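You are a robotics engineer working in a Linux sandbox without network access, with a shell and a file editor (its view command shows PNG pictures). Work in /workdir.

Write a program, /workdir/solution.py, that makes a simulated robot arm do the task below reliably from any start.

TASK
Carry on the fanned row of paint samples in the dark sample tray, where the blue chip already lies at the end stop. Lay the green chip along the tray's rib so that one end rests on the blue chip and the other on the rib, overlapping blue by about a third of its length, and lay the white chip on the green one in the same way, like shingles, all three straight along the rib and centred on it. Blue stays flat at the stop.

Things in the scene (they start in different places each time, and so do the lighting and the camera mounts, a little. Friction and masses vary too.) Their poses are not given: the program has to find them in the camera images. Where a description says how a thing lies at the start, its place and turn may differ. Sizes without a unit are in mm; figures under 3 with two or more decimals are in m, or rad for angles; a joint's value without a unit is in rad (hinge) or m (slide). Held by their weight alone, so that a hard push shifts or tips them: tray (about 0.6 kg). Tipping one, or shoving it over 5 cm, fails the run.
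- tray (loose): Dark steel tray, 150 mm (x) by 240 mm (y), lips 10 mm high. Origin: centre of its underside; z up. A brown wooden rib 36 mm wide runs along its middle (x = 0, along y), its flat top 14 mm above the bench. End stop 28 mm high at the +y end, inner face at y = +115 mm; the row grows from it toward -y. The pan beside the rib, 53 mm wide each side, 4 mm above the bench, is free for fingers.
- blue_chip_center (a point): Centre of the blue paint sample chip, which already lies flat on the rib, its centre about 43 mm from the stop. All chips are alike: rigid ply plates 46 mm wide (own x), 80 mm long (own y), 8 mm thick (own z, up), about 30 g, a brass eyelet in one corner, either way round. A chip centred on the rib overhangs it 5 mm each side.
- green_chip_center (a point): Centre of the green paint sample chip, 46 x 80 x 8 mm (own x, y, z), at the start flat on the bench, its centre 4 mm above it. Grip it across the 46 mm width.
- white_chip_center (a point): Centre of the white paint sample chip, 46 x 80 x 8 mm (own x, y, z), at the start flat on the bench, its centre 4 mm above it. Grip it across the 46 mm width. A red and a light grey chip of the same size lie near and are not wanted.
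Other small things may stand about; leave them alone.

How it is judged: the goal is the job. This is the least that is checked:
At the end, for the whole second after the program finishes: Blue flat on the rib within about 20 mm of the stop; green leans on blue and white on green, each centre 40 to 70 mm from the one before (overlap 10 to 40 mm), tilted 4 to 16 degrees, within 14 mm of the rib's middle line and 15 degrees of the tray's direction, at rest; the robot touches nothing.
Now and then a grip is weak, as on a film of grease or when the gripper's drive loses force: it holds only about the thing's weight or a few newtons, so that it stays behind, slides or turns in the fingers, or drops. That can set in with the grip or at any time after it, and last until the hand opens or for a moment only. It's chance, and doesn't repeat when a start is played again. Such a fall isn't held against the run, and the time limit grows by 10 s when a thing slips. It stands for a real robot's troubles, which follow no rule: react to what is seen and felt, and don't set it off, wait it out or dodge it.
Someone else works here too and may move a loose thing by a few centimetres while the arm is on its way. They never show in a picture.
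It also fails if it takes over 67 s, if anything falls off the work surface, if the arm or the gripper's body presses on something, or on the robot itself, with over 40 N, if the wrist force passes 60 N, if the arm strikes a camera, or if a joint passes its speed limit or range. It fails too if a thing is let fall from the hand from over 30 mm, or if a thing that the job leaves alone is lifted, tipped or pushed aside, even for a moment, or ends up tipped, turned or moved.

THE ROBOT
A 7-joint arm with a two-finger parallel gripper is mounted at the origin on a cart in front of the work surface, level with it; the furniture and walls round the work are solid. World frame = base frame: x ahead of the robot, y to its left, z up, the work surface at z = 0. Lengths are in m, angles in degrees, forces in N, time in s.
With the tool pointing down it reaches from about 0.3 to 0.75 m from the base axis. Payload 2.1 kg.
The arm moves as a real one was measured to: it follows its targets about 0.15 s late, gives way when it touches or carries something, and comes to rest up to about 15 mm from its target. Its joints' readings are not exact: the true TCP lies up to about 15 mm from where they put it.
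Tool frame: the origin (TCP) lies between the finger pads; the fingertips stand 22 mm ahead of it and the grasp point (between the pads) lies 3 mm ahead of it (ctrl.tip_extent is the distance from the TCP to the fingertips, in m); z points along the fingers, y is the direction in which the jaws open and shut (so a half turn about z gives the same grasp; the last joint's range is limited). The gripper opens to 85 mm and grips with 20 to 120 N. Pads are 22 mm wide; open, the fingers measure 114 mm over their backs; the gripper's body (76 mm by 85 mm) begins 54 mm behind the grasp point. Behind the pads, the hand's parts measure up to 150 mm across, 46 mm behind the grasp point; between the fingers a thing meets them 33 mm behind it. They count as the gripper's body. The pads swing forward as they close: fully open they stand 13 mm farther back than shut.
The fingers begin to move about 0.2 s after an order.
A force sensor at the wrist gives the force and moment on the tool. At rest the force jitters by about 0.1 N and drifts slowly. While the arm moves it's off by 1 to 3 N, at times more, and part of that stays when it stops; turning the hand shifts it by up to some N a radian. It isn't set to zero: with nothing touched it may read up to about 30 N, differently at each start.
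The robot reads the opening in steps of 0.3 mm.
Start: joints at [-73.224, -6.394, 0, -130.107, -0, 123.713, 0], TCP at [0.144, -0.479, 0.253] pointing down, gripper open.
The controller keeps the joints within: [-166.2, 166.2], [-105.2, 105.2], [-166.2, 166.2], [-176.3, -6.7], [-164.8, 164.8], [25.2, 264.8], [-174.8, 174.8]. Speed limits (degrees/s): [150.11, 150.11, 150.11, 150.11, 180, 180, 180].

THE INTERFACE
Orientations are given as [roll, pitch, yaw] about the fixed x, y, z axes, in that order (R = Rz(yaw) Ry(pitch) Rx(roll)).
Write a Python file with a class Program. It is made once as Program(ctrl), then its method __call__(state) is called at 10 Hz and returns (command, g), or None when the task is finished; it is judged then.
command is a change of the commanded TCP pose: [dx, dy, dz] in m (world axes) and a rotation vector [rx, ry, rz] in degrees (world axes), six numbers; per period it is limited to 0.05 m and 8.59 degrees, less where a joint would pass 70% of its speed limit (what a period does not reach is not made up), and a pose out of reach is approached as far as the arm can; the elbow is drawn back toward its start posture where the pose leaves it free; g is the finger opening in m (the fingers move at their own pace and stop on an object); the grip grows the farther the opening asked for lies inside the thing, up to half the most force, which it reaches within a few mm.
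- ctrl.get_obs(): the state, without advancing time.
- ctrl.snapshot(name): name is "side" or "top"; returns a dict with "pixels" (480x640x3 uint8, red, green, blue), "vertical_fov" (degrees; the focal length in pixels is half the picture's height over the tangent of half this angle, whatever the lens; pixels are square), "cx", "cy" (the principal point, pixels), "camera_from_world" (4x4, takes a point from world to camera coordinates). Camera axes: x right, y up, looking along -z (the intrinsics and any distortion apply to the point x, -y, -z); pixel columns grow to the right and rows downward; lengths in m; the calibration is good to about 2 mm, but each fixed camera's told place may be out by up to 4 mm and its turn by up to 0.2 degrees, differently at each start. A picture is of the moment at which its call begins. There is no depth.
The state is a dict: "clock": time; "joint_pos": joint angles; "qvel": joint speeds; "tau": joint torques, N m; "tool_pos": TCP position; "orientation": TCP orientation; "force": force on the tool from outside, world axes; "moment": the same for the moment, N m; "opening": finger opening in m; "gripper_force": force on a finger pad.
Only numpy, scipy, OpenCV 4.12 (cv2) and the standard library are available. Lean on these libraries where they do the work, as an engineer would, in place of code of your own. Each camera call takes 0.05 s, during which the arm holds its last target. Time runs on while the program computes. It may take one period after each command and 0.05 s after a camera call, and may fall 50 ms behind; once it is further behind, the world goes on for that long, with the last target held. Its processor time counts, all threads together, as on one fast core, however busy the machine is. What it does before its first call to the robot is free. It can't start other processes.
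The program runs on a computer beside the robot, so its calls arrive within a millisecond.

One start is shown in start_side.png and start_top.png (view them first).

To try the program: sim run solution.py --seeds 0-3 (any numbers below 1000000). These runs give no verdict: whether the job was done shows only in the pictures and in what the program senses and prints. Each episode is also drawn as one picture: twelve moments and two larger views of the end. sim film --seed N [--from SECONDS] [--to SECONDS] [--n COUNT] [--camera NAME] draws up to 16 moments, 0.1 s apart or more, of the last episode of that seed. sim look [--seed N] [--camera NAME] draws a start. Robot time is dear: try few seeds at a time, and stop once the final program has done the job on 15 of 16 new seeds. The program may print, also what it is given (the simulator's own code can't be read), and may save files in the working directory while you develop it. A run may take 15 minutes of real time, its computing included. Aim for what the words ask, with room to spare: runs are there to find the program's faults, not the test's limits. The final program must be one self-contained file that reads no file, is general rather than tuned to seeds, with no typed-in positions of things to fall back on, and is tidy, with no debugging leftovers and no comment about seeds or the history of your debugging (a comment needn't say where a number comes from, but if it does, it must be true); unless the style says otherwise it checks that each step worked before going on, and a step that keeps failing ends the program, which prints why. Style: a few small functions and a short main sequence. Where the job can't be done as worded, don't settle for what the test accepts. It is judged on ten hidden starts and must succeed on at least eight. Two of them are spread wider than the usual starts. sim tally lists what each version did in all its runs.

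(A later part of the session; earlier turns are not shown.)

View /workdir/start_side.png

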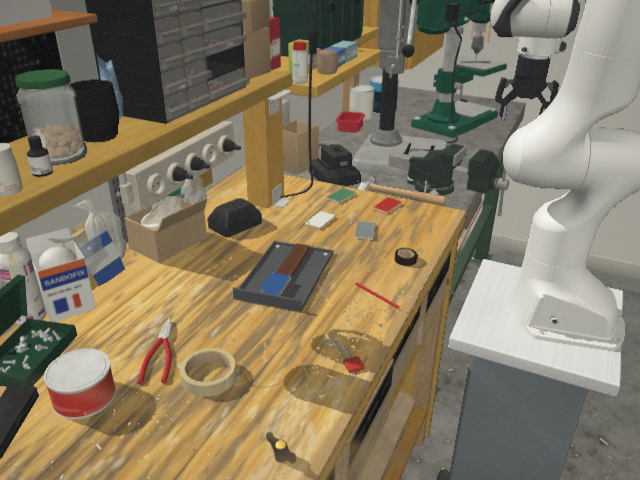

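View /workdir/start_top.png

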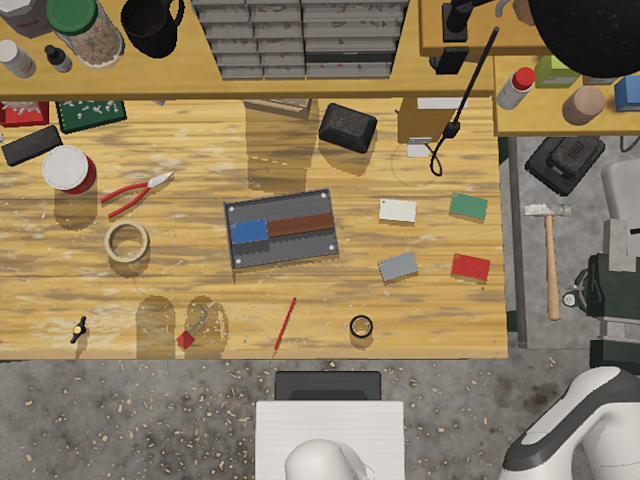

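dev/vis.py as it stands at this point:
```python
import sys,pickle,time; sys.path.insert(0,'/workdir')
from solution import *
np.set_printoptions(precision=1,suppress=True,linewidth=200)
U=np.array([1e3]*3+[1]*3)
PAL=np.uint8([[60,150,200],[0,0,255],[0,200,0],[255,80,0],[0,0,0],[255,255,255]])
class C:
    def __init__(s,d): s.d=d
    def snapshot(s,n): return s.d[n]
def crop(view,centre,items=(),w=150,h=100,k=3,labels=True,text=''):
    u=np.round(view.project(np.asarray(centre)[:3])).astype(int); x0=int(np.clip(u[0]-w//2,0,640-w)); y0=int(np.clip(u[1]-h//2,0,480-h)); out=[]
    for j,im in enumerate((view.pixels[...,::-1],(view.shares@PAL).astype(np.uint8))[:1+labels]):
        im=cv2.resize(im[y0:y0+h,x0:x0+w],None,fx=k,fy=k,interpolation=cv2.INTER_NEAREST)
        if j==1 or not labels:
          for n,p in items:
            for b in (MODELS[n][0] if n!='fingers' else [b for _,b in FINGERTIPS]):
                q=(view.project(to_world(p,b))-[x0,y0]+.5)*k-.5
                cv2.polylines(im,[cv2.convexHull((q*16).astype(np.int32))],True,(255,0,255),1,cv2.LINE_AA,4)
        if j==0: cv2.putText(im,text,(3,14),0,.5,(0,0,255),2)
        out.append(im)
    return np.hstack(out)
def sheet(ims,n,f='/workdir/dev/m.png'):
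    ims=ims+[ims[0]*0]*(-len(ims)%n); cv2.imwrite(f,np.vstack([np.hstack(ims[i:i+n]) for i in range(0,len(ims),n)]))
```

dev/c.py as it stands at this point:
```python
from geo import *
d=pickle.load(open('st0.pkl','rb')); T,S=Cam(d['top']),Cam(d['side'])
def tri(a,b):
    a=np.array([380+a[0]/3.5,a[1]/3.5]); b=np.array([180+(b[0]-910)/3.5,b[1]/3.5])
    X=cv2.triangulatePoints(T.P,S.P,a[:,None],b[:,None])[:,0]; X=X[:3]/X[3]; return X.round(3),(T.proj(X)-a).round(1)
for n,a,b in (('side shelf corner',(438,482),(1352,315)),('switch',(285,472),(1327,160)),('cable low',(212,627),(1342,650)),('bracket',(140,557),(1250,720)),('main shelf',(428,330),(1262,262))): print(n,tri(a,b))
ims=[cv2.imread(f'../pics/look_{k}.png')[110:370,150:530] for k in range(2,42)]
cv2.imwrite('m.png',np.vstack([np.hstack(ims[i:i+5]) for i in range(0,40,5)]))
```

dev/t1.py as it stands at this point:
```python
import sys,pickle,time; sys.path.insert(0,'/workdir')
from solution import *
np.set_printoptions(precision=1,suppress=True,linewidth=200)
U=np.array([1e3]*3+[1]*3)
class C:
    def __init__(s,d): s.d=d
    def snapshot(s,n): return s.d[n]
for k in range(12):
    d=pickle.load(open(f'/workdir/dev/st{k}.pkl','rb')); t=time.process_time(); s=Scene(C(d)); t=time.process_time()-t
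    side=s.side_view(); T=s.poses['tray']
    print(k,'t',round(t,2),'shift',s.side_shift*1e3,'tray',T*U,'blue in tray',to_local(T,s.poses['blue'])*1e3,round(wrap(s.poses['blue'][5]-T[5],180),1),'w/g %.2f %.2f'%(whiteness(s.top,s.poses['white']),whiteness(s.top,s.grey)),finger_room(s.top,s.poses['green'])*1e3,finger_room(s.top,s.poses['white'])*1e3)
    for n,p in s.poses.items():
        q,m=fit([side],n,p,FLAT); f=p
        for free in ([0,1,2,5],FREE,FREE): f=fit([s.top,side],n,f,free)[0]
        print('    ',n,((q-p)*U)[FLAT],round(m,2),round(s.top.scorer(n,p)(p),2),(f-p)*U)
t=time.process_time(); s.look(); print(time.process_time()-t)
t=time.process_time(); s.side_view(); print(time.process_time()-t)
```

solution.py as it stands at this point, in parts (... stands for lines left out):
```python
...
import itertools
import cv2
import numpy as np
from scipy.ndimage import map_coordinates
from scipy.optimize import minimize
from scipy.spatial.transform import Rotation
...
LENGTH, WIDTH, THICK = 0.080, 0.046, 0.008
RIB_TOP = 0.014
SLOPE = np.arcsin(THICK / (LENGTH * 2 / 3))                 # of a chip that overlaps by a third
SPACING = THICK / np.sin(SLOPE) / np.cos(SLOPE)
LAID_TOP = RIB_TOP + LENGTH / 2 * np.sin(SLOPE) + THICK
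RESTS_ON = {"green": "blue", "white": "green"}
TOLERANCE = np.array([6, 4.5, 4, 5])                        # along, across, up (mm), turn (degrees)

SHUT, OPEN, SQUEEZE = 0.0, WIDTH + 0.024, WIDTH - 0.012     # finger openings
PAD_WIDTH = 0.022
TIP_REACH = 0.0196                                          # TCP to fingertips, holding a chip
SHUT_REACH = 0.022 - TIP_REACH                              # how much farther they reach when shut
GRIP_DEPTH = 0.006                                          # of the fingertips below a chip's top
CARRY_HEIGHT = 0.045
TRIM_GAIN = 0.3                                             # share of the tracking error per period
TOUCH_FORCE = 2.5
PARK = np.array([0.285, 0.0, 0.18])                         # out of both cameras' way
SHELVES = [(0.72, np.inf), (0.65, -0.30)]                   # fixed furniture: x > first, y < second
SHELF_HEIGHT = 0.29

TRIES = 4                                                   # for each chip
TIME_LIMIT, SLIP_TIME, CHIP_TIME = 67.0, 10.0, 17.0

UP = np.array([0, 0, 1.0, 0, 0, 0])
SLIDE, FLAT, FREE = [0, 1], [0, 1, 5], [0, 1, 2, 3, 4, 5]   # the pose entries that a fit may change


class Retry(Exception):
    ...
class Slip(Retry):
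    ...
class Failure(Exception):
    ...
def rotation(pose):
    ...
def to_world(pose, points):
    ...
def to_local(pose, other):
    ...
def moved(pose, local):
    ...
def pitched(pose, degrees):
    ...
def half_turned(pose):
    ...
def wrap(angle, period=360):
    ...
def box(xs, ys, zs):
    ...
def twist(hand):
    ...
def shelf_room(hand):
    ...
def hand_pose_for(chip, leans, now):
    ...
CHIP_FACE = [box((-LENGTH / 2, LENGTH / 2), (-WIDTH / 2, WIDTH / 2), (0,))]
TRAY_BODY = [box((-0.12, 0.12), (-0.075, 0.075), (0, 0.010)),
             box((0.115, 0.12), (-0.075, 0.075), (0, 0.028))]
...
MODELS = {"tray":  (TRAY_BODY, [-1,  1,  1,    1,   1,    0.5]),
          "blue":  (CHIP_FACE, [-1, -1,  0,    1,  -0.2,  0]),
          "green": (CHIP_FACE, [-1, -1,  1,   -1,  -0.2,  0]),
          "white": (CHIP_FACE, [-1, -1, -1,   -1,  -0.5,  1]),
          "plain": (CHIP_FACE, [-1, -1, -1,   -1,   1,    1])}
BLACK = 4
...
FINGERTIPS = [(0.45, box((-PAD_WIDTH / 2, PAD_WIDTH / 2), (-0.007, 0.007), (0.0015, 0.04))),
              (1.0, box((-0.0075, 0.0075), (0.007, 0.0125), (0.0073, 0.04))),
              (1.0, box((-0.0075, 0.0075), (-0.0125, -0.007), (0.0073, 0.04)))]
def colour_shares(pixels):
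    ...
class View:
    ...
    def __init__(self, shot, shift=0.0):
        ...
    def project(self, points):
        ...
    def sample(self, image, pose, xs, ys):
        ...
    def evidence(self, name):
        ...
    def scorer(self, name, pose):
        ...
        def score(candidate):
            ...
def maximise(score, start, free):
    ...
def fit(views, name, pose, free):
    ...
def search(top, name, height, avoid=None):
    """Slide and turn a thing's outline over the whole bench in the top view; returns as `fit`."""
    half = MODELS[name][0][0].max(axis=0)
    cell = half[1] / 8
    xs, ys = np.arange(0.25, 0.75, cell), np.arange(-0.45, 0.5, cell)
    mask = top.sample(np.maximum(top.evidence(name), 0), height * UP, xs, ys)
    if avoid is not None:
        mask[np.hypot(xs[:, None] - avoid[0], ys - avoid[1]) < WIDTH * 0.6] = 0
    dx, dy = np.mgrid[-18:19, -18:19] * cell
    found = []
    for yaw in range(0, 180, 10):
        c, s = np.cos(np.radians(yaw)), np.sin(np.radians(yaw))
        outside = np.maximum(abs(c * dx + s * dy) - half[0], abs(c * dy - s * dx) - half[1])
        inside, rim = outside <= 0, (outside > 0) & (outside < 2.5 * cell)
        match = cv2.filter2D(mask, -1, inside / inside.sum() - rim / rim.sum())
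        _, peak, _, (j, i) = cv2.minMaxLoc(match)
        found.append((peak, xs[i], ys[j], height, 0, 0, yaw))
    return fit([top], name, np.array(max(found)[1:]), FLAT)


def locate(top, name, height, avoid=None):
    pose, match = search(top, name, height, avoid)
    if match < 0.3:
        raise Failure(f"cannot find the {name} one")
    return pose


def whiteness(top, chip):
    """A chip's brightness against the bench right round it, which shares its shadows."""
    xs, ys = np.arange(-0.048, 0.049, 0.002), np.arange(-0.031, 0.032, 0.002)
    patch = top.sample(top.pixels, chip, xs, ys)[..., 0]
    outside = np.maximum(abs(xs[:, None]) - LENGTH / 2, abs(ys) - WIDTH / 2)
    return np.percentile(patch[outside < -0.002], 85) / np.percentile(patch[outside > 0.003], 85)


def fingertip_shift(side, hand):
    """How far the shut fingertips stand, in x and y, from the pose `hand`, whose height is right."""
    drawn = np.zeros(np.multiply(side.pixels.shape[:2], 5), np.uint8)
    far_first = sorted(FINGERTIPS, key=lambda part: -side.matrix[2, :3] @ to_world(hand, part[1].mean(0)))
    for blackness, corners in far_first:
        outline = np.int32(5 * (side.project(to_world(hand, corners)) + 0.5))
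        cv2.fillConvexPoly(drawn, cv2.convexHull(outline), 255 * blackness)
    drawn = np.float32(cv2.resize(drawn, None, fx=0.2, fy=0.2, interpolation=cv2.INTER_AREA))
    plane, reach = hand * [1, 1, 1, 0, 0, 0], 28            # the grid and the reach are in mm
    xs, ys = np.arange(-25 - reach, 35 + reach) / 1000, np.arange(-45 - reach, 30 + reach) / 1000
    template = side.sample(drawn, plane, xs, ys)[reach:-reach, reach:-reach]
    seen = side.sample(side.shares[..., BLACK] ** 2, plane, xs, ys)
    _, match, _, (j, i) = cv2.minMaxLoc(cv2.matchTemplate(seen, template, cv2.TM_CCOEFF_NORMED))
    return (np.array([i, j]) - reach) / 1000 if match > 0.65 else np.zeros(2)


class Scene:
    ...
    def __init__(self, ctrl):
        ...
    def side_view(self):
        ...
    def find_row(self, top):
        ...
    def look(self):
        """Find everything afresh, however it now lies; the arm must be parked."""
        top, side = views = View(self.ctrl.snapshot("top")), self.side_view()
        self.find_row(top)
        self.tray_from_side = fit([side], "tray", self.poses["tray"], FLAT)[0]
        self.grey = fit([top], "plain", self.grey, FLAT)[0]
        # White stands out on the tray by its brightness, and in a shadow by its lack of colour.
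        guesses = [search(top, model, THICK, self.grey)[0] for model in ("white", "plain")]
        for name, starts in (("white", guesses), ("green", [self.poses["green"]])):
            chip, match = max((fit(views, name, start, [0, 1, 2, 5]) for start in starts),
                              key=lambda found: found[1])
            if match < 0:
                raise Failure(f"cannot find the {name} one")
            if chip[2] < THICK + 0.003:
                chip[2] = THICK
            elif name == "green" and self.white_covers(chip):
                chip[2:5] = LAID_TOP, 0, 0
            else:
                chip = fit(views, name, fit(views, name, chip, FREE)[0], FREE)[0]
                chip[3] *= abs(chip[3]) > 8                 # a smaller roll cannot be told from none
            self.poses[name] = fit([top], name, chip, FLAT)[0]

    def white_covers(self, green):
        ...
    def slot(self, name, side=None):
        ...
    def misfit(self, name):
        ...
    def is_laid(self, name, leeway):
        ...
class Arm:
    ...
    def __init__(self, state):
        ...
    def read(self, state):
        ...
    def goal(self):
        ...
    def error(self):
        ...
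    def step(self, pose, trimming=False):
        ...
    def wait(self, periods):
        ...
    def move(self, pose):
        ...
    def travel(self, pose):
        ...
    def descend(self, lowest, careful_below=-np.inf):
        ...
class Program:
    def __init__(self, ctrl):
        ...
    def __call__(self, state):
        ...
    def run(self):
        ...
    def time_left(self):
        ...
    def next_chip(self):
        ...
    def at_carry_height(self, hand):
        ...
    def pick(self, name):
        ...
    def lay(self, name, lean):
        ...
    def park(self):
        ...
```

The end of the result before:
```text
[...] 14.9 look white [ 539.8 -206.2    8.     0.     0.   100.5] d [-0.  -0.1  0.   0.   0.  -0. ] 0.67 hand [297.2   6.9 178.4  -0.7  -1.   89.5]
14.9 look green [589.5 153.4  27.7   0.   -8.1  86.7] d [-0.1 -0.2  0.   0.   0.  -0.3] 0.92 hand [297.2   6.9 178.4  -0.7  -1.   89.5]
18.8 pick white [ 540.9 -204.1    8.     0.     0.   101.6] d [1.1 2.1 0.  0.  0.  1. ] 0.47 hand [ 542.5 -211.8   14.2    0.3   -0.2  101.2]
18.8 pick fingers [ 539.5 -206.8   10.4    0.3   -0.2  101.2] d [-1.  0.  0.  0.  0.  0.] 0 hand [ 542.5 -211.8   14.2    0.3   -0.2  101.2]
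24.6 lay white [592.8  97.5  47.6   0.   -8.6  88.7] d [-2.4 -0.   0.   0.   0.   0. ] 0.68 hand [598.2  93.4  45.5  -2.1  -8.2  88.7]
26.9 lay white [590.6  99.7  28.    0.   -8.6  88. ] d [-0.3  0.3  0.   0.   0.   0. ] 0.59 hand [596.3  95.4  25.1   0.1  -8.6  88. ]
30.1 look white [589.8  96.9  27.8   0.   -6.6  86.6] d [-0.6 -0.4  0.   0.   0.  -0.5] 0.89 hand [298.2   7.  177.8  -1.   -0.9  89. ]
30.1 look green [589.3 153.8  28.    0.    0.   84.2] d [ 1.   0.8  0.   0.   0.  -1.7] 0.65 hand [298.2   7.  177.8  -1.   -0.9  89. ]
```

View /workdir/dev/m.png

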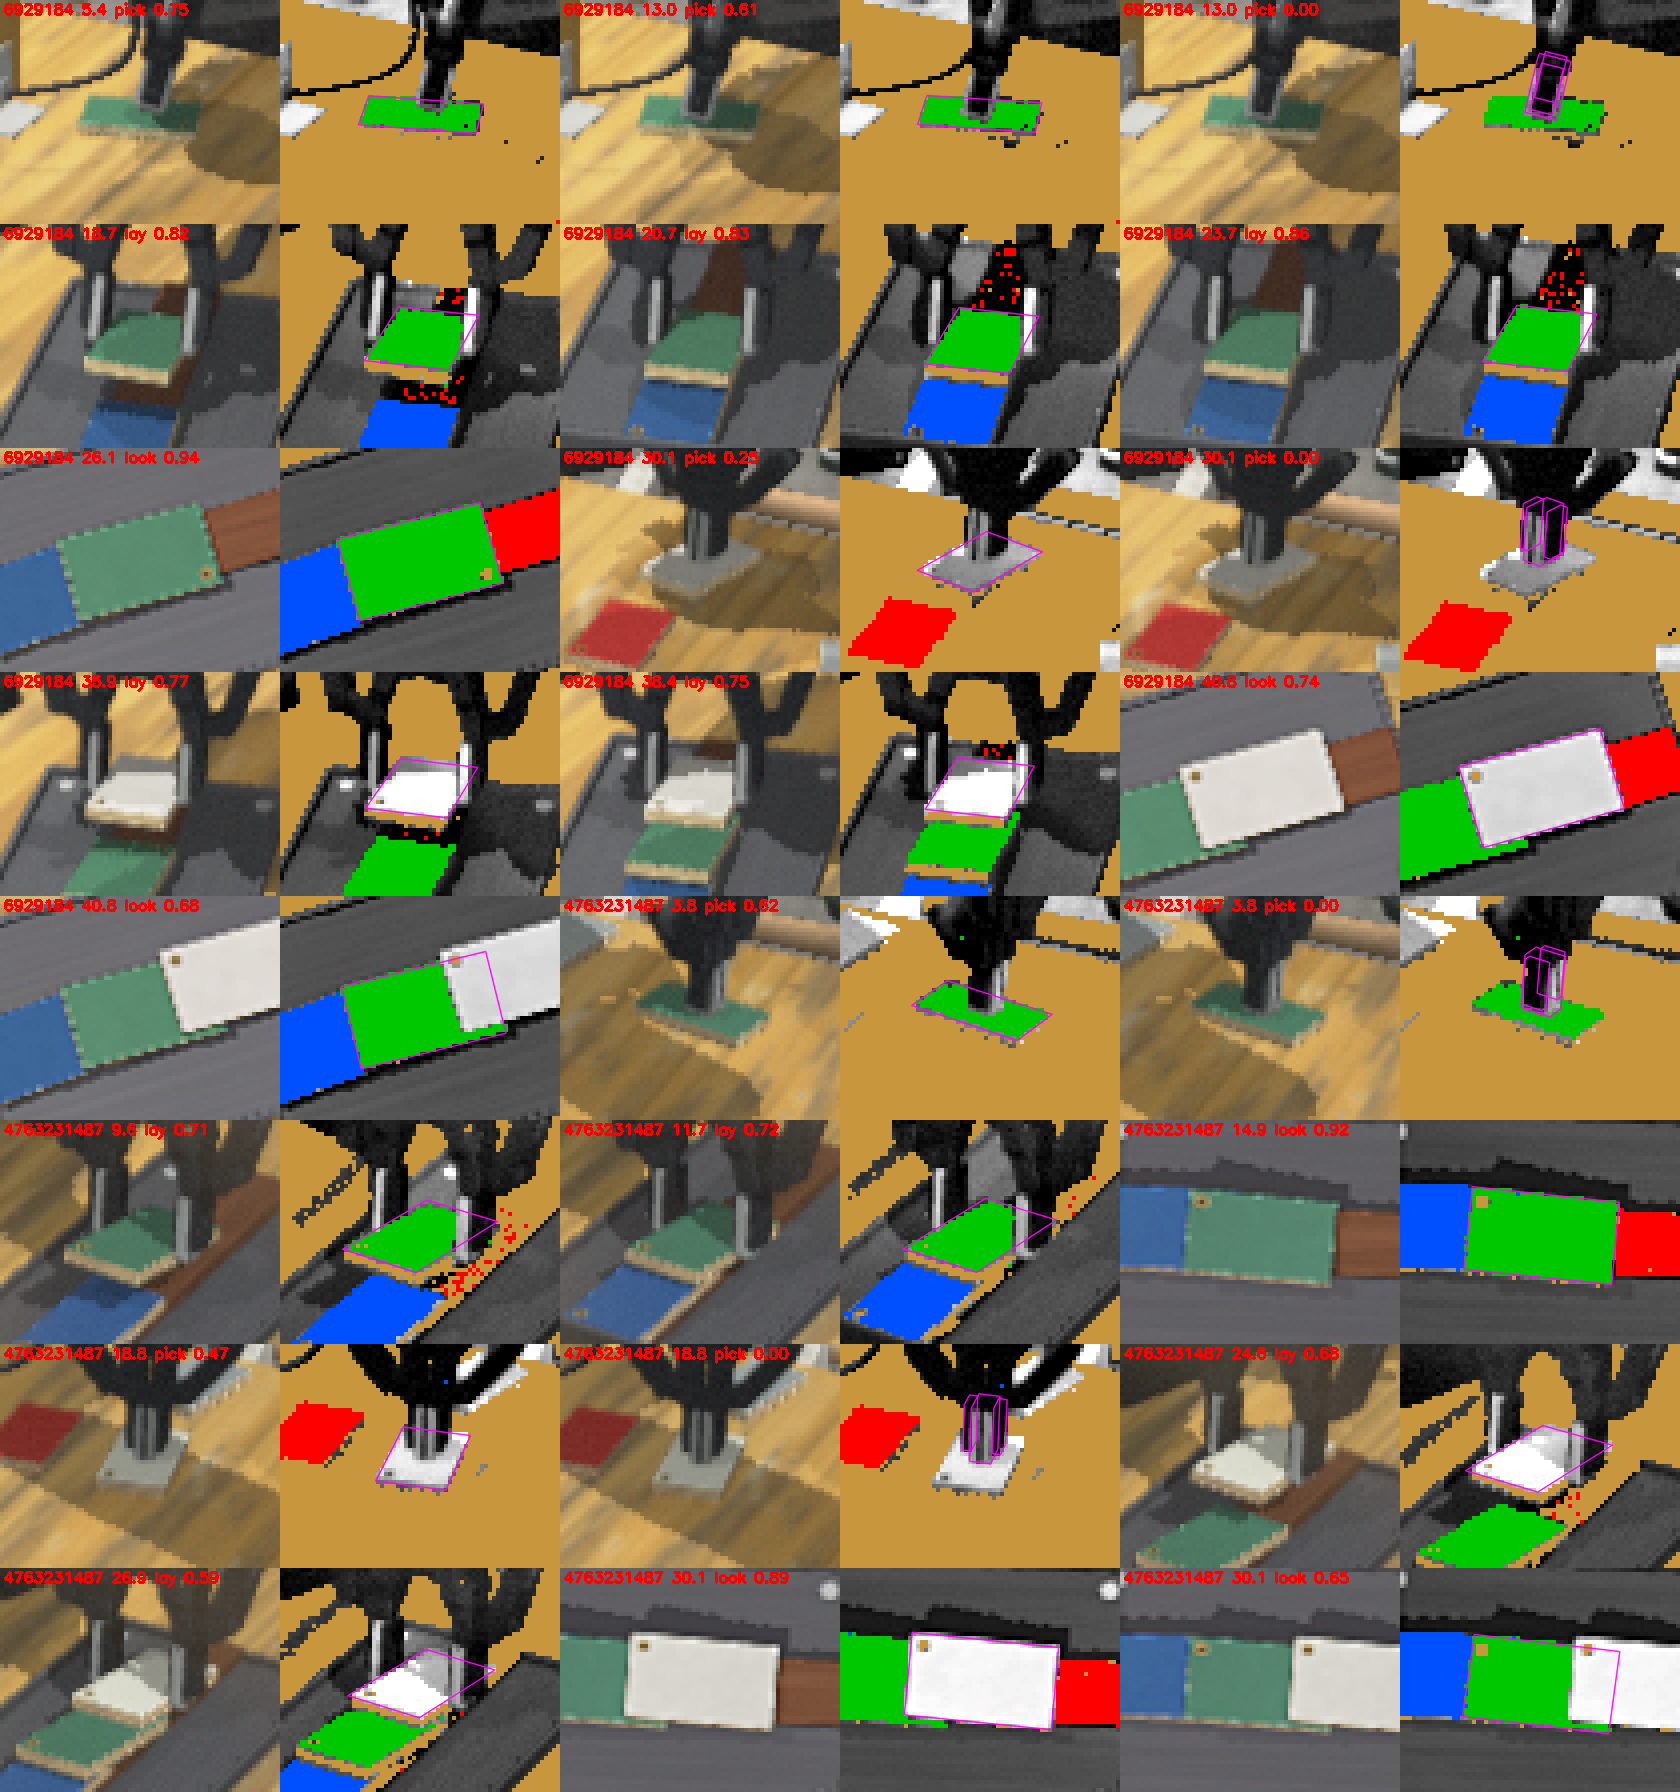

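```bash
cd /workdir; python3 - <<'E'
s=open('solution.py').read()
s=s.replace("GRIP_DEPTH = 0.006 ","GRIP_DEPTH = 0.0068")
s=s.replace("""                chip[2:5] = LAID_TOP, 0, 0
""","""                chip = self.slot("green")
""")
open('solution.py','w').write(s)
E
cd dev; cat > t4.py <<'E'
from vis import *
d=pickle.load(open('st0.pkl','rb'))['top']; ims=[]
for k in range(2,42):
    top=View(dict(d,pixels=cv2.imread(f'../pics/look_{k}.png')[...,::-1].copy()))
    a,ma=search(top,'plain',THICK); b,mb=search(top,'plain',THICK,a); g,w=sorted((a,b),key=lambda c:whiteness(top,c))
    r={n:search(top,n,z) for n,z in(('tray',0),('blue',.022),('green',THICK))}
    print(k+98,'match %.2f %.2f'%(ma,mb),'w/g %.2f %.2f'%(whiteness(top,w),whiteness(top,g)),{n:round(float(v[1]),2) for n,v in r.items()},abs(to_local(r['tray'][0],r['blue'][0]))*1e3)
    im=top.pixels[...,::-1].copy()
    for n,p,c in [('white',w,(255,0,255)),('plain',g,(0,0,0))]+[(n,v[0],(0,0,255)) for n,v in r.items()]:
        cv2.polylines(im,[cv2.convexHull(np.int32(top.project(to_world(p,MODELS[n][0][0]*1.1))*16))],True,c,1,cv2.LINE_AA,4)
    ims.append(im[130:350,150:520])
sheet(ims,5)
E
python3 t4.py
```

View /workdir/dev/m.png

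```text
100 match 0.86 0.90 w/g 1.02 0.82 {'tray': 0.7, 'blue': 0.92, 'green': 0.86} [71.9  2.2 22. ]
101 match 0.85 0.88 w/g 1.06 0.83 {'tray': 0.79, 'blue': 0.92, 'green': 0.81} [73.1  0.8 22. ]
102 match 0.93 0.91 w/g 1.20 0.81 {'tray': 0.64, 'blue': 0.93, 'green': 0.88} [71.5  0.4 22. ]
103 match 0.91 0.91 w/g 1.01 0.80 {'tray': 0.8, 'blue': 0.93, 'green': 0.85} [70.9  1.7 22. ]
104 match 0.94 0.96 w/g 1.15 0.80 {'tray': 0.85, 'blue': 0.94, 'green': 0.91} [73.1  0.2 22. ]
105 match 0.90 0.93 w/g 1.02 0.79 {'tray': 0.8, 'blue': 0.93, 'green': 0.87} [70.6  0.1 22. ]
106 match 0.91 0.93 w/g 1.04 0.61 {'tray': 0.84, 'blue': 0.94, 'green': 0.86} [71.3  2.9 22. ]
107 match 0.91 0.94 w/g 1.00 0.81 {'tray': 0.82, 'blue': 0.92, 'green': 0.87} [70.7  0.7 22. ]
108 match 0.94 0.91 w/g 1.13 0.73 {'tray': 0.84, 'blue': 0.94, 'green': 0.88} [70.8  1.1 22. ]
109 match 0.92 0.95 w/g 1.09 0.75 {'tray': 0.83, 'blue': 0.94, 'green': 0.88} [70.8  0.6 22. ]
110 match 0.90 0.91 w/g 1.05 0.78 {'tray': 0.84, 'blue': 0.94, 'green': 0.86} [72.9  0.2 22. ]
111 match 0.92 0.95 w/g 1.14 0.74 {'tray': 0.81, 'blue': 0.93, 'green': 0.89} [71.3  1.6 22. ]
112 match 0.89 0.92 w/g 1.09 0.70 {'tray': 0.81, 'blue': 0.93, 'green': 0.86} [72.   1.4 22. ]
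113 match 0.88 0.91 w/g 1.04 0.78 {'tray': 0.77, 'blue': 0.93, 'green': 0.81} [73.5  0.8 22. ]
114 match 0.92 0.93 w/g 1.01 0.83 {'tray': 0.82, 'blue': 0.94, 'green': 0.87} [72.4  0.2 22. ]
115 match 0.92 0.93 w/g 1.01 0.76 {'tray': 0.79, 'blue': 0.91, 'green': 0.87} [69.8  2.1 22. ]
116 match 0.89 0.93 w/g 1.02 0.84 {'tray': 0.8, 'blue': 0.93, 'green': 0.86} [72.2  0.5 22. ]
117 match 0.93 0.90 w/g 1.05 0.64 {'tray': 0.77, 'blue': 0.92, 'green': 0.86} [70.6  0.  22. ]
118 match 0.88 0.90 w/g 1.02 0.81 {'tray': 0.8, 'blue': 0.92, 'green': 0.83} [69.5  0.2 22. ]
119 match 0.87 0.92 w/g 1.08 0.71 {'tray': 0.79, 'blue': 0.92, 'green': 0.86} [69.5  0.2 22. ]
120 match 0.23 0.91 w/g 0.88 0.82 {'tray': 0.82, 'blue': 0.94, 'green': 0.85} [71.6  0.1 22. ]
121 match 0.89 0.87 w/g 1.06 0.73 {'tray': 0.57, 'blue': 0.93, 'green': 0.77} [72.2  0.7 22. ]
122 match 0.93 0.91 w/g 1.07 0.82 {'tray': 0.57, 'blue': 0.93, 'green': 0.87} [71.8  1.3 22. ]
123 match 0.92 0.94 w/g 1.15 0.81 {'tray': 0.84, 'blue': 0.94, 'green': 0.88} [72.8  0.3 22. ]
124 match 0.90 0.93 w/g 1.07 0.79 {'tray': 0.78, 'blue': 0.93, 'green': 0.87} [73.5  1.1 22. ]
125 match 0.89 0.94 w/g 1.01 0.84 {'tray': 0.54, 'blue': 0.92, 'green': 0.86} [72.5  2.6 22. ]
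126 match 0.91 0.93 w/g 1.07 0.82 {'tray': 0.86, 'blue': 0.94, 'green': 0.83} [71.   1.9 22. ]
127 match 0.93 0.95 w/g 1.12 0.78 {'tray': 0.66, 'blue': 0.94, 'green': 0.88} [71.9  0.9 22. ]
128 match 0.93 0.95 w/g 1.14 0.81 {'tray': 0.78, 'blue': 0.95, 'green': 0.86} [71.8  1.4 22. ]
129 match 0.93 0.94 w/g 1.11 0.81 {'tray': 0.86, 'blue': 0.94, 'green': 0.84} [72.7  1.9 22. ]
130 match 0.92 0.93 w/g 1.03 0.82 {'tray': 0.83, 'blue': 0.94, 'green': 0.86} [71.   1.2 22. ]
131 match 0.22 0.89 w/g 0.89 0.80 {'tray': 0.77, 'blue': 0.93, 'green': 0.84} [73.3  0.9 22. ]
132 match 0.92 0.90 w/g 1.04 0.79 {'tray': 0.83, 'blue': 0.94, 'green': 0.82} [72.1  0.8 22. ]
133 match 0.86 0.91 w/g 1.01 0.80 {'tray': 0.63, 'blue': 0.9, 'green': 0.84} [70.   0.7 22. ]
134 match 0.91 0.96 w/g 1.02 0.76 {'tray': 0.85, 'blue': 0.94, 'green': 0.88} [73.  1. 22.]
135 match 0.89 0.84 w/g 1.16 0.71 {'tray': 0.65, 'blue': 0.89, 'green': 0.83} [71.6  1.3 22. ]
136 match 0.91 0.88 w/g 1.01 0.76 {'tray': 0.74, 'blue': 0.91, 'green': 0.84} [71.6  0.4 22. ]
137 match 0.90 0.93 w/g 1.01 0.72 {'tray': 0.85, 'blue': 0.94, 'green': 0.88} [72.   0.1 22. ]
138 match 0.88 0.92 w/g 1.10 0.79 {'tray': 0.63, 'blue': 0.92, 'green': 0.82} [71.9  1.  22. ]
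139 match 0.88 0.93 w/g 1.12 0.74 {'tray': 0.8, 'blue': 0.91, 'green': 0.87} [70.2  1.8 22. ]
```

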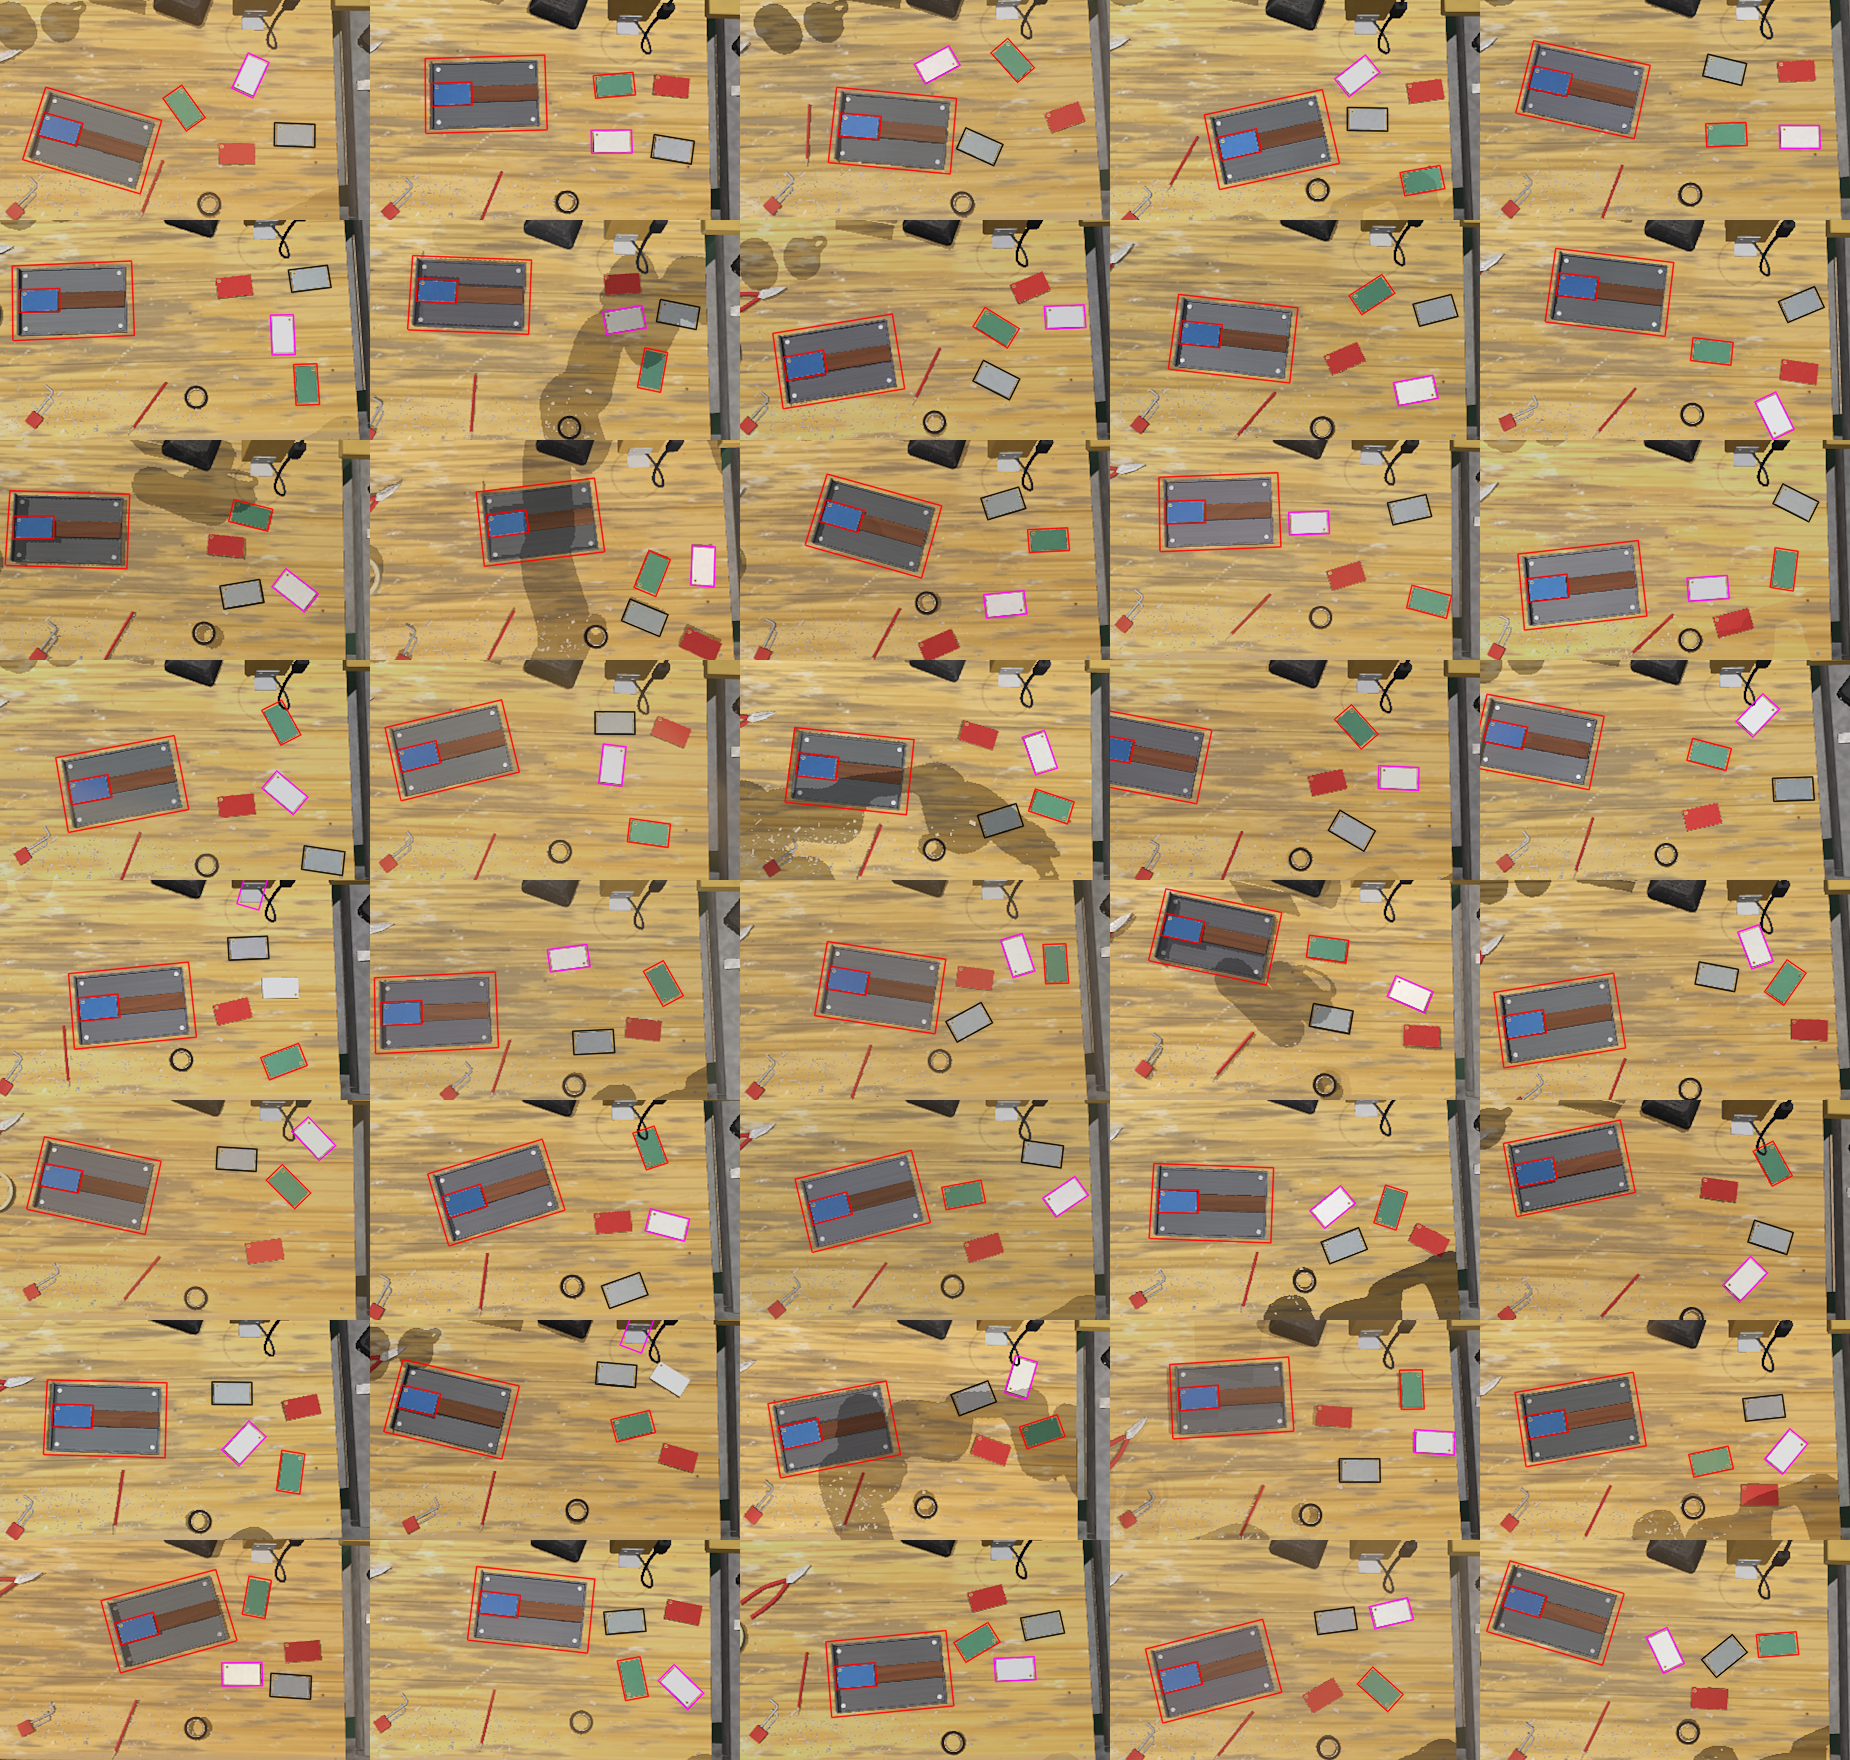

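```bash
cd /workdir; python3 - <<'E'
s=open('solution.py').read()
def cut(a,b,new):
    global s
    i=s.index(a); j=s.index(b,i) if b else len(s); s=s[:i]+new+s[j:]
cut('    cell = half[1] / 8','def locate','''    cell = half[1] / 8
    xs, ys = (np.arange(low - 18 * cell, high + 18 * cell, cell) for low, high in WORK_AREA)
    mask = top.sample(np.maximum(top.evidence(name), 0), height * UP, xs, ys)
    if avoid is not None:
        mask[np.hypot(xs[:, None] - avoid[0], ys - avoid[1]) < WIDTH * 0.6] = 0
    dx, dy = np.mgrid[-18:19, -18:19] * cell
    found = []
    for yaw in range(0, 180, 10):
        c, s = np.cos(np.radians(yaw)), np.sin(np.radians(yaw))
        outside = np.maximum(abs(c * dx + s * dy) - half[0], abs(c * dy - s * dx) - half[1])
        inside, rim = outside <= 0, (outside > 0) & (outside < 2.5 * cell)
        match = cv2.matchTemplate(mask, np.float32(inside / inside.sum() - rim / rim.sum()), cv2.TM_CCORR)
        _, peak, _, (j, i) = cv2.minMaxLoc(match)
        found.append((peak, xs[i + 18], ys[j + 18], height, 0, 0, yaw))
    return fit([top], name, np.array(max(found)[1:]), FLAT)


''')
s=s.replace("SHELF_HEIGHT = 0.29\n","SHELF_HEIGHT = 0.29\nWORK_AREA = [(0.27, 0.72), (-0.40, 0.45)]                   # the x and y ranges that are searched\n")
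cut('def whiteness','def fingertip_shift','''def whiteness(top, chip):
    """A chip's brightness against the bench just across its edges, which shares its shadows."""
    ratios, steps = [], np.array([-0.004, 0.004, 0.006, 0.008, 0.010])
    for quarter in range(4):
        reach, span = np.roll([LENGTH / 2, WIDTH / 2], quarter)
        edge = np.arange(0.004 - span, span - 0.003, 0.002)
        red = top.sample(top.pixels, chip + [0, 0, 0, 0, 0, 90 * quarter], reach + steps, edge)[..., 0]
        ratios.extend(red[0] / np.maximum(red[1:].max(axis=0), 1))
    return np.median(ratios)


''')
open('solution.py','w').write(s)
E
cd dev; cat > t5.py <<'E'
from vis import *
d=pickle.load(open('st0.pkl','rb'))['top']; rng=np.random.default_rng(0); bad=0; N=0; W=[];G=[]
yy,xx=np.mgrid[:480,:640]
for k in range(2,42):
    px=cv2.imread(f'../pics/look_{k}.png')[...,::-1].copy(); top=View(dict(d,pixels=px))
    a,ma=search(top,'plain',THICK); b,mb=search(top,'plain',THICK,a); g,w=sorted((a,b),key=lambda c:whiteness(top,c))
    ms=[search(top,n,z)[1] for n,z in(('tray',0),('blue',.022),('green',THICK))]
    print(k+98,'%.2f %.2f w/g %.2f %.2f %.2f'%(ma,mb,whiteness(top,w),whiteness(top,g),min(ms)),end=' | ')
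    for _ in range(25):
        c=top.project((w if rng.random()<.7 else g)[:3]); th=rng.uniform(0,6.3); R=rng.uniform(25,80); o=c+(R+rng.uniform(-30,20))*np.array([np.cos(th),np.sin(th)])
        top.pixels=np.uint8(px*np.where(np.hypot(xx-o[0],yy-o[1])<R,.6,1)[...,None]); N+=1; bad+=whiteness(top,w)<whiteness(top,g)
print('\nwrong',bad,'of',N)
E
python3 t5.py
```

```text
100 0.86 0.90 w/g 1.05 0.82 0.70 | 101 0.85 0.88 w/g 1.07 0.82 0.79 | 102 0.93 0.91 w/g 1.23 0.84 0.65 | 103 0.91 0.91 w/g 1.05 0.82 0.80 | 104 0.94 0.96 w/g 1.16 0.81 0.85 | 105 0.90 0.93 w/g 1.04 0.79 0.80 | 106 0.93 0.91 w/g 1.05 0.77 0.84 | 107 0.91 0.94 w/g 1.01 0.83 0.82 | 108 0.94 0.91 w/g 1.19 0.73 0.84 | 109 0.92 0.95 w/g 1.12 0.76 0.83 | 110 0.90 0.91 w/g 1.05 0.79 0.84 | 111 0.92 0.95 w/g 1.16 0.74 0.81 | 112 0.89 0.92 w/g 1.13 0.71 0.82 | 113 0.91 0.88 w/g 1.06 0.77 0.77 | 114 0.92 0.93 w/g 1.01 0.82 0.82 | 115 0.92 0.93 w/g 1.02 0.75 0.79 | 116 0.93 0.89 w/g 1.02 0.86 0.80 | 117 0.90 0.93 w/g 1.07 0.73 0.77 | 118 0.88 0.90 w/g 1.03 0.81 0.80 | 119 0.92 0.87 w/g 1.12 0.71 0.79 | 120 0.91 0.92 w/g 1.01 0.83 0.82 | 121 0.89 0.87 w/g 1.11 0.74 0.57 | 122 0.91 0.93 w/g 1.11 0.84 0.57 | 123 0.92 0.94 w/g 1.16 0.82 0.84 | 124 0.90 0.93 w/g 1.11 0.81 0.78 | 125 0.89 0.94 w/g 1.02 0.85 0.54 | 126 0.91 0.93 w/g 1.09 0.81 0.83 | 127 0.93 0.95 w/g 1.13 0.79 0.66 | 128 0.93 0.95 w/g 1.15 0.86 0.78 | 129 0.93 0.94 w/g 1.15 0.83 0.84 | 130 0.92 0.93 w/g 1.05 0.82 0.83 | 131 0.91 0.89 w/g 1.07 0.80 0.77 | 132 0.90 0.92 w/g 1.12 0.76 0.82 | 133 0.86 0.91 w/g 1.06 0.81 0.63 | 134 0.91 0.96 w/g 1.06 0.78 0.85 | 135 0.89 0.84 w/g 1.18 0.72 0.65 | 136 0.88 0.91 w/g 1.02 0.76 0.74 | 137 0.90 0.93 w/g 1.01 0.71 0.85 | 138 0.88 0.92 w/g 1.12 0.83 0.64 | 139 0.88 0.93 w/g 1.16 0.74 0.80 | 
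wrong 0 of 1000
```

```bash
cd /workdir; cat > dev/drop.py <<'E'
"""Development wrapper: opens the fingers once, a set distance before the slot."""
import sys; sys.path.insert(0,'/workdir/dev'); sys.path.insert(0,'/workdir')
import numpy as np, rec, solution as S
class Program(rec.Program):
    def hook(s,st,r):
        if r is None: return r
        if not hasattr(s,'plan'):
            s.n=0; plans=eval(open('/workdir/dev/drop.cfg').read())
            s.plan=plans[int(s.scene.poses['tray'][0]*1e6)%len(plans)]; print('  plan',s.plan)
        if s.arm.holding and s.n==0 and s.steps.gi_frame.f_locals['name']==s.plan[0]:
            if np.linalg.norm((s.arm.pose-s.offset-s.scene.slot(s.plan[0]))[:2])<s.plan[1]: s.n=1; print('  DROP',st['clock'])
        if 0<s.n<3: s.n+=1; return r[0],.052
        return r
E
echo "[('green',.19),('white',.14),('green',.10),('white',.07),('white',.02),('green',.15)]" > dev/drop.cfg; sim run dev/drop.py --seeds 122,125,128,131
```

```text
seed 122: ran (46.8 s, 0.85 s of it while the program computed)
  peaks (forces smoothed over 0.04 s; joint_speed as a share of its limit): {'wrist_N': 7.69, 'joint_speed': 0.51}; upsets: ['green_chip was moved 25 mm at 1.9 s']
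  printed:
      plan ('white', 0.07)
    Trying green again: it no longer lies where it did
      look t 7.5 [array([-415.3, -111.7,   42.8,  -79.8]), array([ 159.9, -115. ,  -44.5,  -64.7])]
      grip green t 13.9 offset [ 3.  -8.   4.2] yaw 0 lean 0 hand in chip [-5.4  4.4 -5.1] chip pushed [ 6.3 -5.9  0. ] 44.1 62
      look t 21.7 [array([ 0.9,  4.5, -0. , -1.5]), array([-254.4, -114.7,   18.4,  -64.7])]
      grip white t 28.8 offset [ 4.  -6.   3.9] yaw 15 lean 0 hand in chip [-3.8  0.  -5.2] chip pushed [ 4.8 -0.3  0. ] 43.7 61
      DROP 30.5083
    Trying white again: it slipped out of the fingers
      look t 33.3 [array([ 1.2,  4.6, -0.2, -1.5]), array([-5.5, -7.9,  0.5, -5.3])]
      grip white t 39.1 offset [ 4.  -6.   2.1] yaw 75 lean 6 hand in chip [-2.1 -1.2 -7. ] chip pushed [ 1.6  3.  -0.2] 44.1 61
      look t 45.2 [array([ 1.3,  4.3, -0.2, -1. ]), array([-1.6, -0.1,  0.2, -1.3])]
    Laid green, off by [ 1.3  4.3 -0.2 -1. ] (along, across, up, turn)
    Laid white, off by [-1.6 -0.1  0.2 -1.3] (along, across, up, turn)
    r1799216986990957261.pkl offset [ 4.  -6.   2.1]
seed 125: ran (50.67 s, 0.92 s of it while the program computed)
  peaks (forces smoothed over 0.04 s; joint_speed as a share of its limit): {'wrist_N': 11.46, 'joint_speed': 0.5}; upsets: ['green_chip was moved 32 mm at 1.5 s']
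  printed:
      plan ('white', 0.14)
    Trying green again: it no longer lies where it did
      look t 6.5 [array([-418.9, -108.6,   43.3,  -33.2]), array([  -6. , -202.3,  -19.3,  -36.6])]
      grip green t 13.1 offset [ 3.  -7.   3.9] yaw 46 lean 0 hand in chip [-0.7  1.8 -5.8] chip pushed [ 1.  -3.4  0. ] 44.1 61
      look t 20.2 [array([-1.7,  3.8,  0.9, -1.6]), array([-420.8, -204.3,   43.6,  -36.3])]
      grip white t 30.4 offset [ 0.  -8.   1.5] yaw 43 lean 20 hand in chip [-1.6  1.7 -1.8] chip pushed [ 0.9 -1.9  0. ] 43.7 61
      DROP 33.35
    Trying white again: it slipped out of the fingers
      look t 36.4 [array([-1.8,  4.1,  1.2, -1.7]), array([-33.1,  -4.4,  -0.7,  -8.3])]
      grip white t 42.5 offset [ 6.  -5.   2.4] yaw 71 lean -1 hand in chip [-5.6 -0.1 -5.6] chip pushed [5.3 0.5 0. ] 44.1 61
      look t 49.0 [array([ 0.3,  3.1, -0.1, -2.5]), array([-3.9,  1.3,  0.9, -2. ])]
    Laid green, off by [ 0.3  3.1 -0.1 -2.5] (along, across, up, turn)
    Laid white, off by [-3.9  1.3  0.9 -2. ] (along, across, up, turn)
    r1799216982385713156.pkl offset [ 6.  -5.   2.4]
seed 128: ran (38.97 s, 0.72 s of it while the program computed)
  peaks (forces smoothed over 0.04 s; joint_speed as a share of its limit): {'wrist_N': 9.22, 'joint_speed': 0.5}
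  printed:
      plan ('white', 0.02)
      grip green t 7.0 offset [ 0. -5.  3.] yaw 160 lean 0 hand in chip [ 0.8  0.7 -6. ] chip pushed [-3.2  0.   0. ] 44.1 62
      look t 14.8 [array([ 0.5,  1.7,  0.4, -1.7]), array([-231.7,   -0.3,   14.9,   41.2])]
      grip white t 20.9 offset [ 2.  -3.   3.1] yaw 128 lean 0 hand in chip [ 0.5  0.3 -5.3] chip pushed [0.7 0.7 0. ] 44.1 61
      DROP 22.8
    Trying white again: it slipped out of the fingers
      look t 25.8 [array([-0.2,  1.7,  0. , -0.9]), array([-6.3,  9.1,  0.9, -0.3])]
      grip white t 31.6 offset [ 2.  -3.   2.4] yaw 86 lean -6 hand in chip [-4.7 -3.8 -6.7] chip pushed [ 4.1  4.5 -0.4] 44.1 61
      look t 37.3 [array([ 0.4,  1.8, -0.1, -2.9]), array([-2. , -0.7,  0.9, -1.4])]
    Laid green, off by [ 0.4  1.8 -0.1 -2.9] (along, across, up, turn)
    Laid white, off by [-2.  -0.7  0.9 -1.4] (along, across, up, turn)
    r1799216959004404846.pkl offset [ 2.  -3.   2.4]
seed 131: ran (53.13 s, 0.88 s of it while the program computed)
  peaks (forces smoothed over 0.04 s; joint_speed as a share of its limit): {'wrist_N': 8.79, 'joint_speed': 0.51}
  printed:
      plan ('green', 0.1)
      grip green t 7.1 offset [ 1.  -6.   2.9] yaw 105 lean 0 hand in chip [ 0.5  0.8 -5.4] chip pushed [-1.5 -2.2  0. ] 44.1 61
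      DROP 9.1917
    Trying green again: it slipped out of the fingers
      look t 12.3 [array([-26.8,   5.9,   1.9,   3.4]), array([-400.7, -178.5,   40.6,  -19.3])]
      grip green t 18.4 offset [ 5. -5.  3.] yaw 81 lean 5 hand in chip [-2.   1.1 -5.9] chip pushed [ 2.2 -1.8 -0.2] 44.1 61
    Trying green again: it slipped out of the fingers
      look t 21.4 [array([-25.7,   0.2,   2. ,   2.2]), array([-403. , -177.9,   40.9,  -19.5])]
      grip green t 27.4 offset [ 6.  -6.   3.2] yaw 80 lean 5 hand in chip [-2.9  2.8 -6.1] chip pushed [ 2.1 -2.6 -0.2] 44.1 61
      look t 33.2 [array([-2.7,  1. ,  0.3, -1. ]), array([-425.6, -179.3,   44.3,  -19.4])]
      grip white t 40.8 offset [  1.  -16.    1.4] yaw 58 lean 20 hand in chip [-1.4  7.5 -2.2] chip pushed [ 0.7 -7.8  0. ] 43.7 61
      look t 51.5 [array([-2.5, -0.1,  0.4,  0. ]), array([-3.2, -1.2,  0.2, -0.8])]
    Laid green, off by [-2.5 -0.1  0.4  0. ] (along, across, up, turn)
    Laid white, off by [-3.2 -1.2  0.2 -0.8] (along, across, up, turn)
    r1799217017969793850.pkl offset [  1.  -16.    1.4]
seed 122 drawn, picture: /workdir/pics/film_29_122.png
seed 125 drawn, picture: /workdir/pics/film_29_125.png
seed 128 drawn, picture: /workdir/pics/film_29_128.png
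seed 131 drawn, picture: /workdir/pics/film_29_131.png
4 run
```

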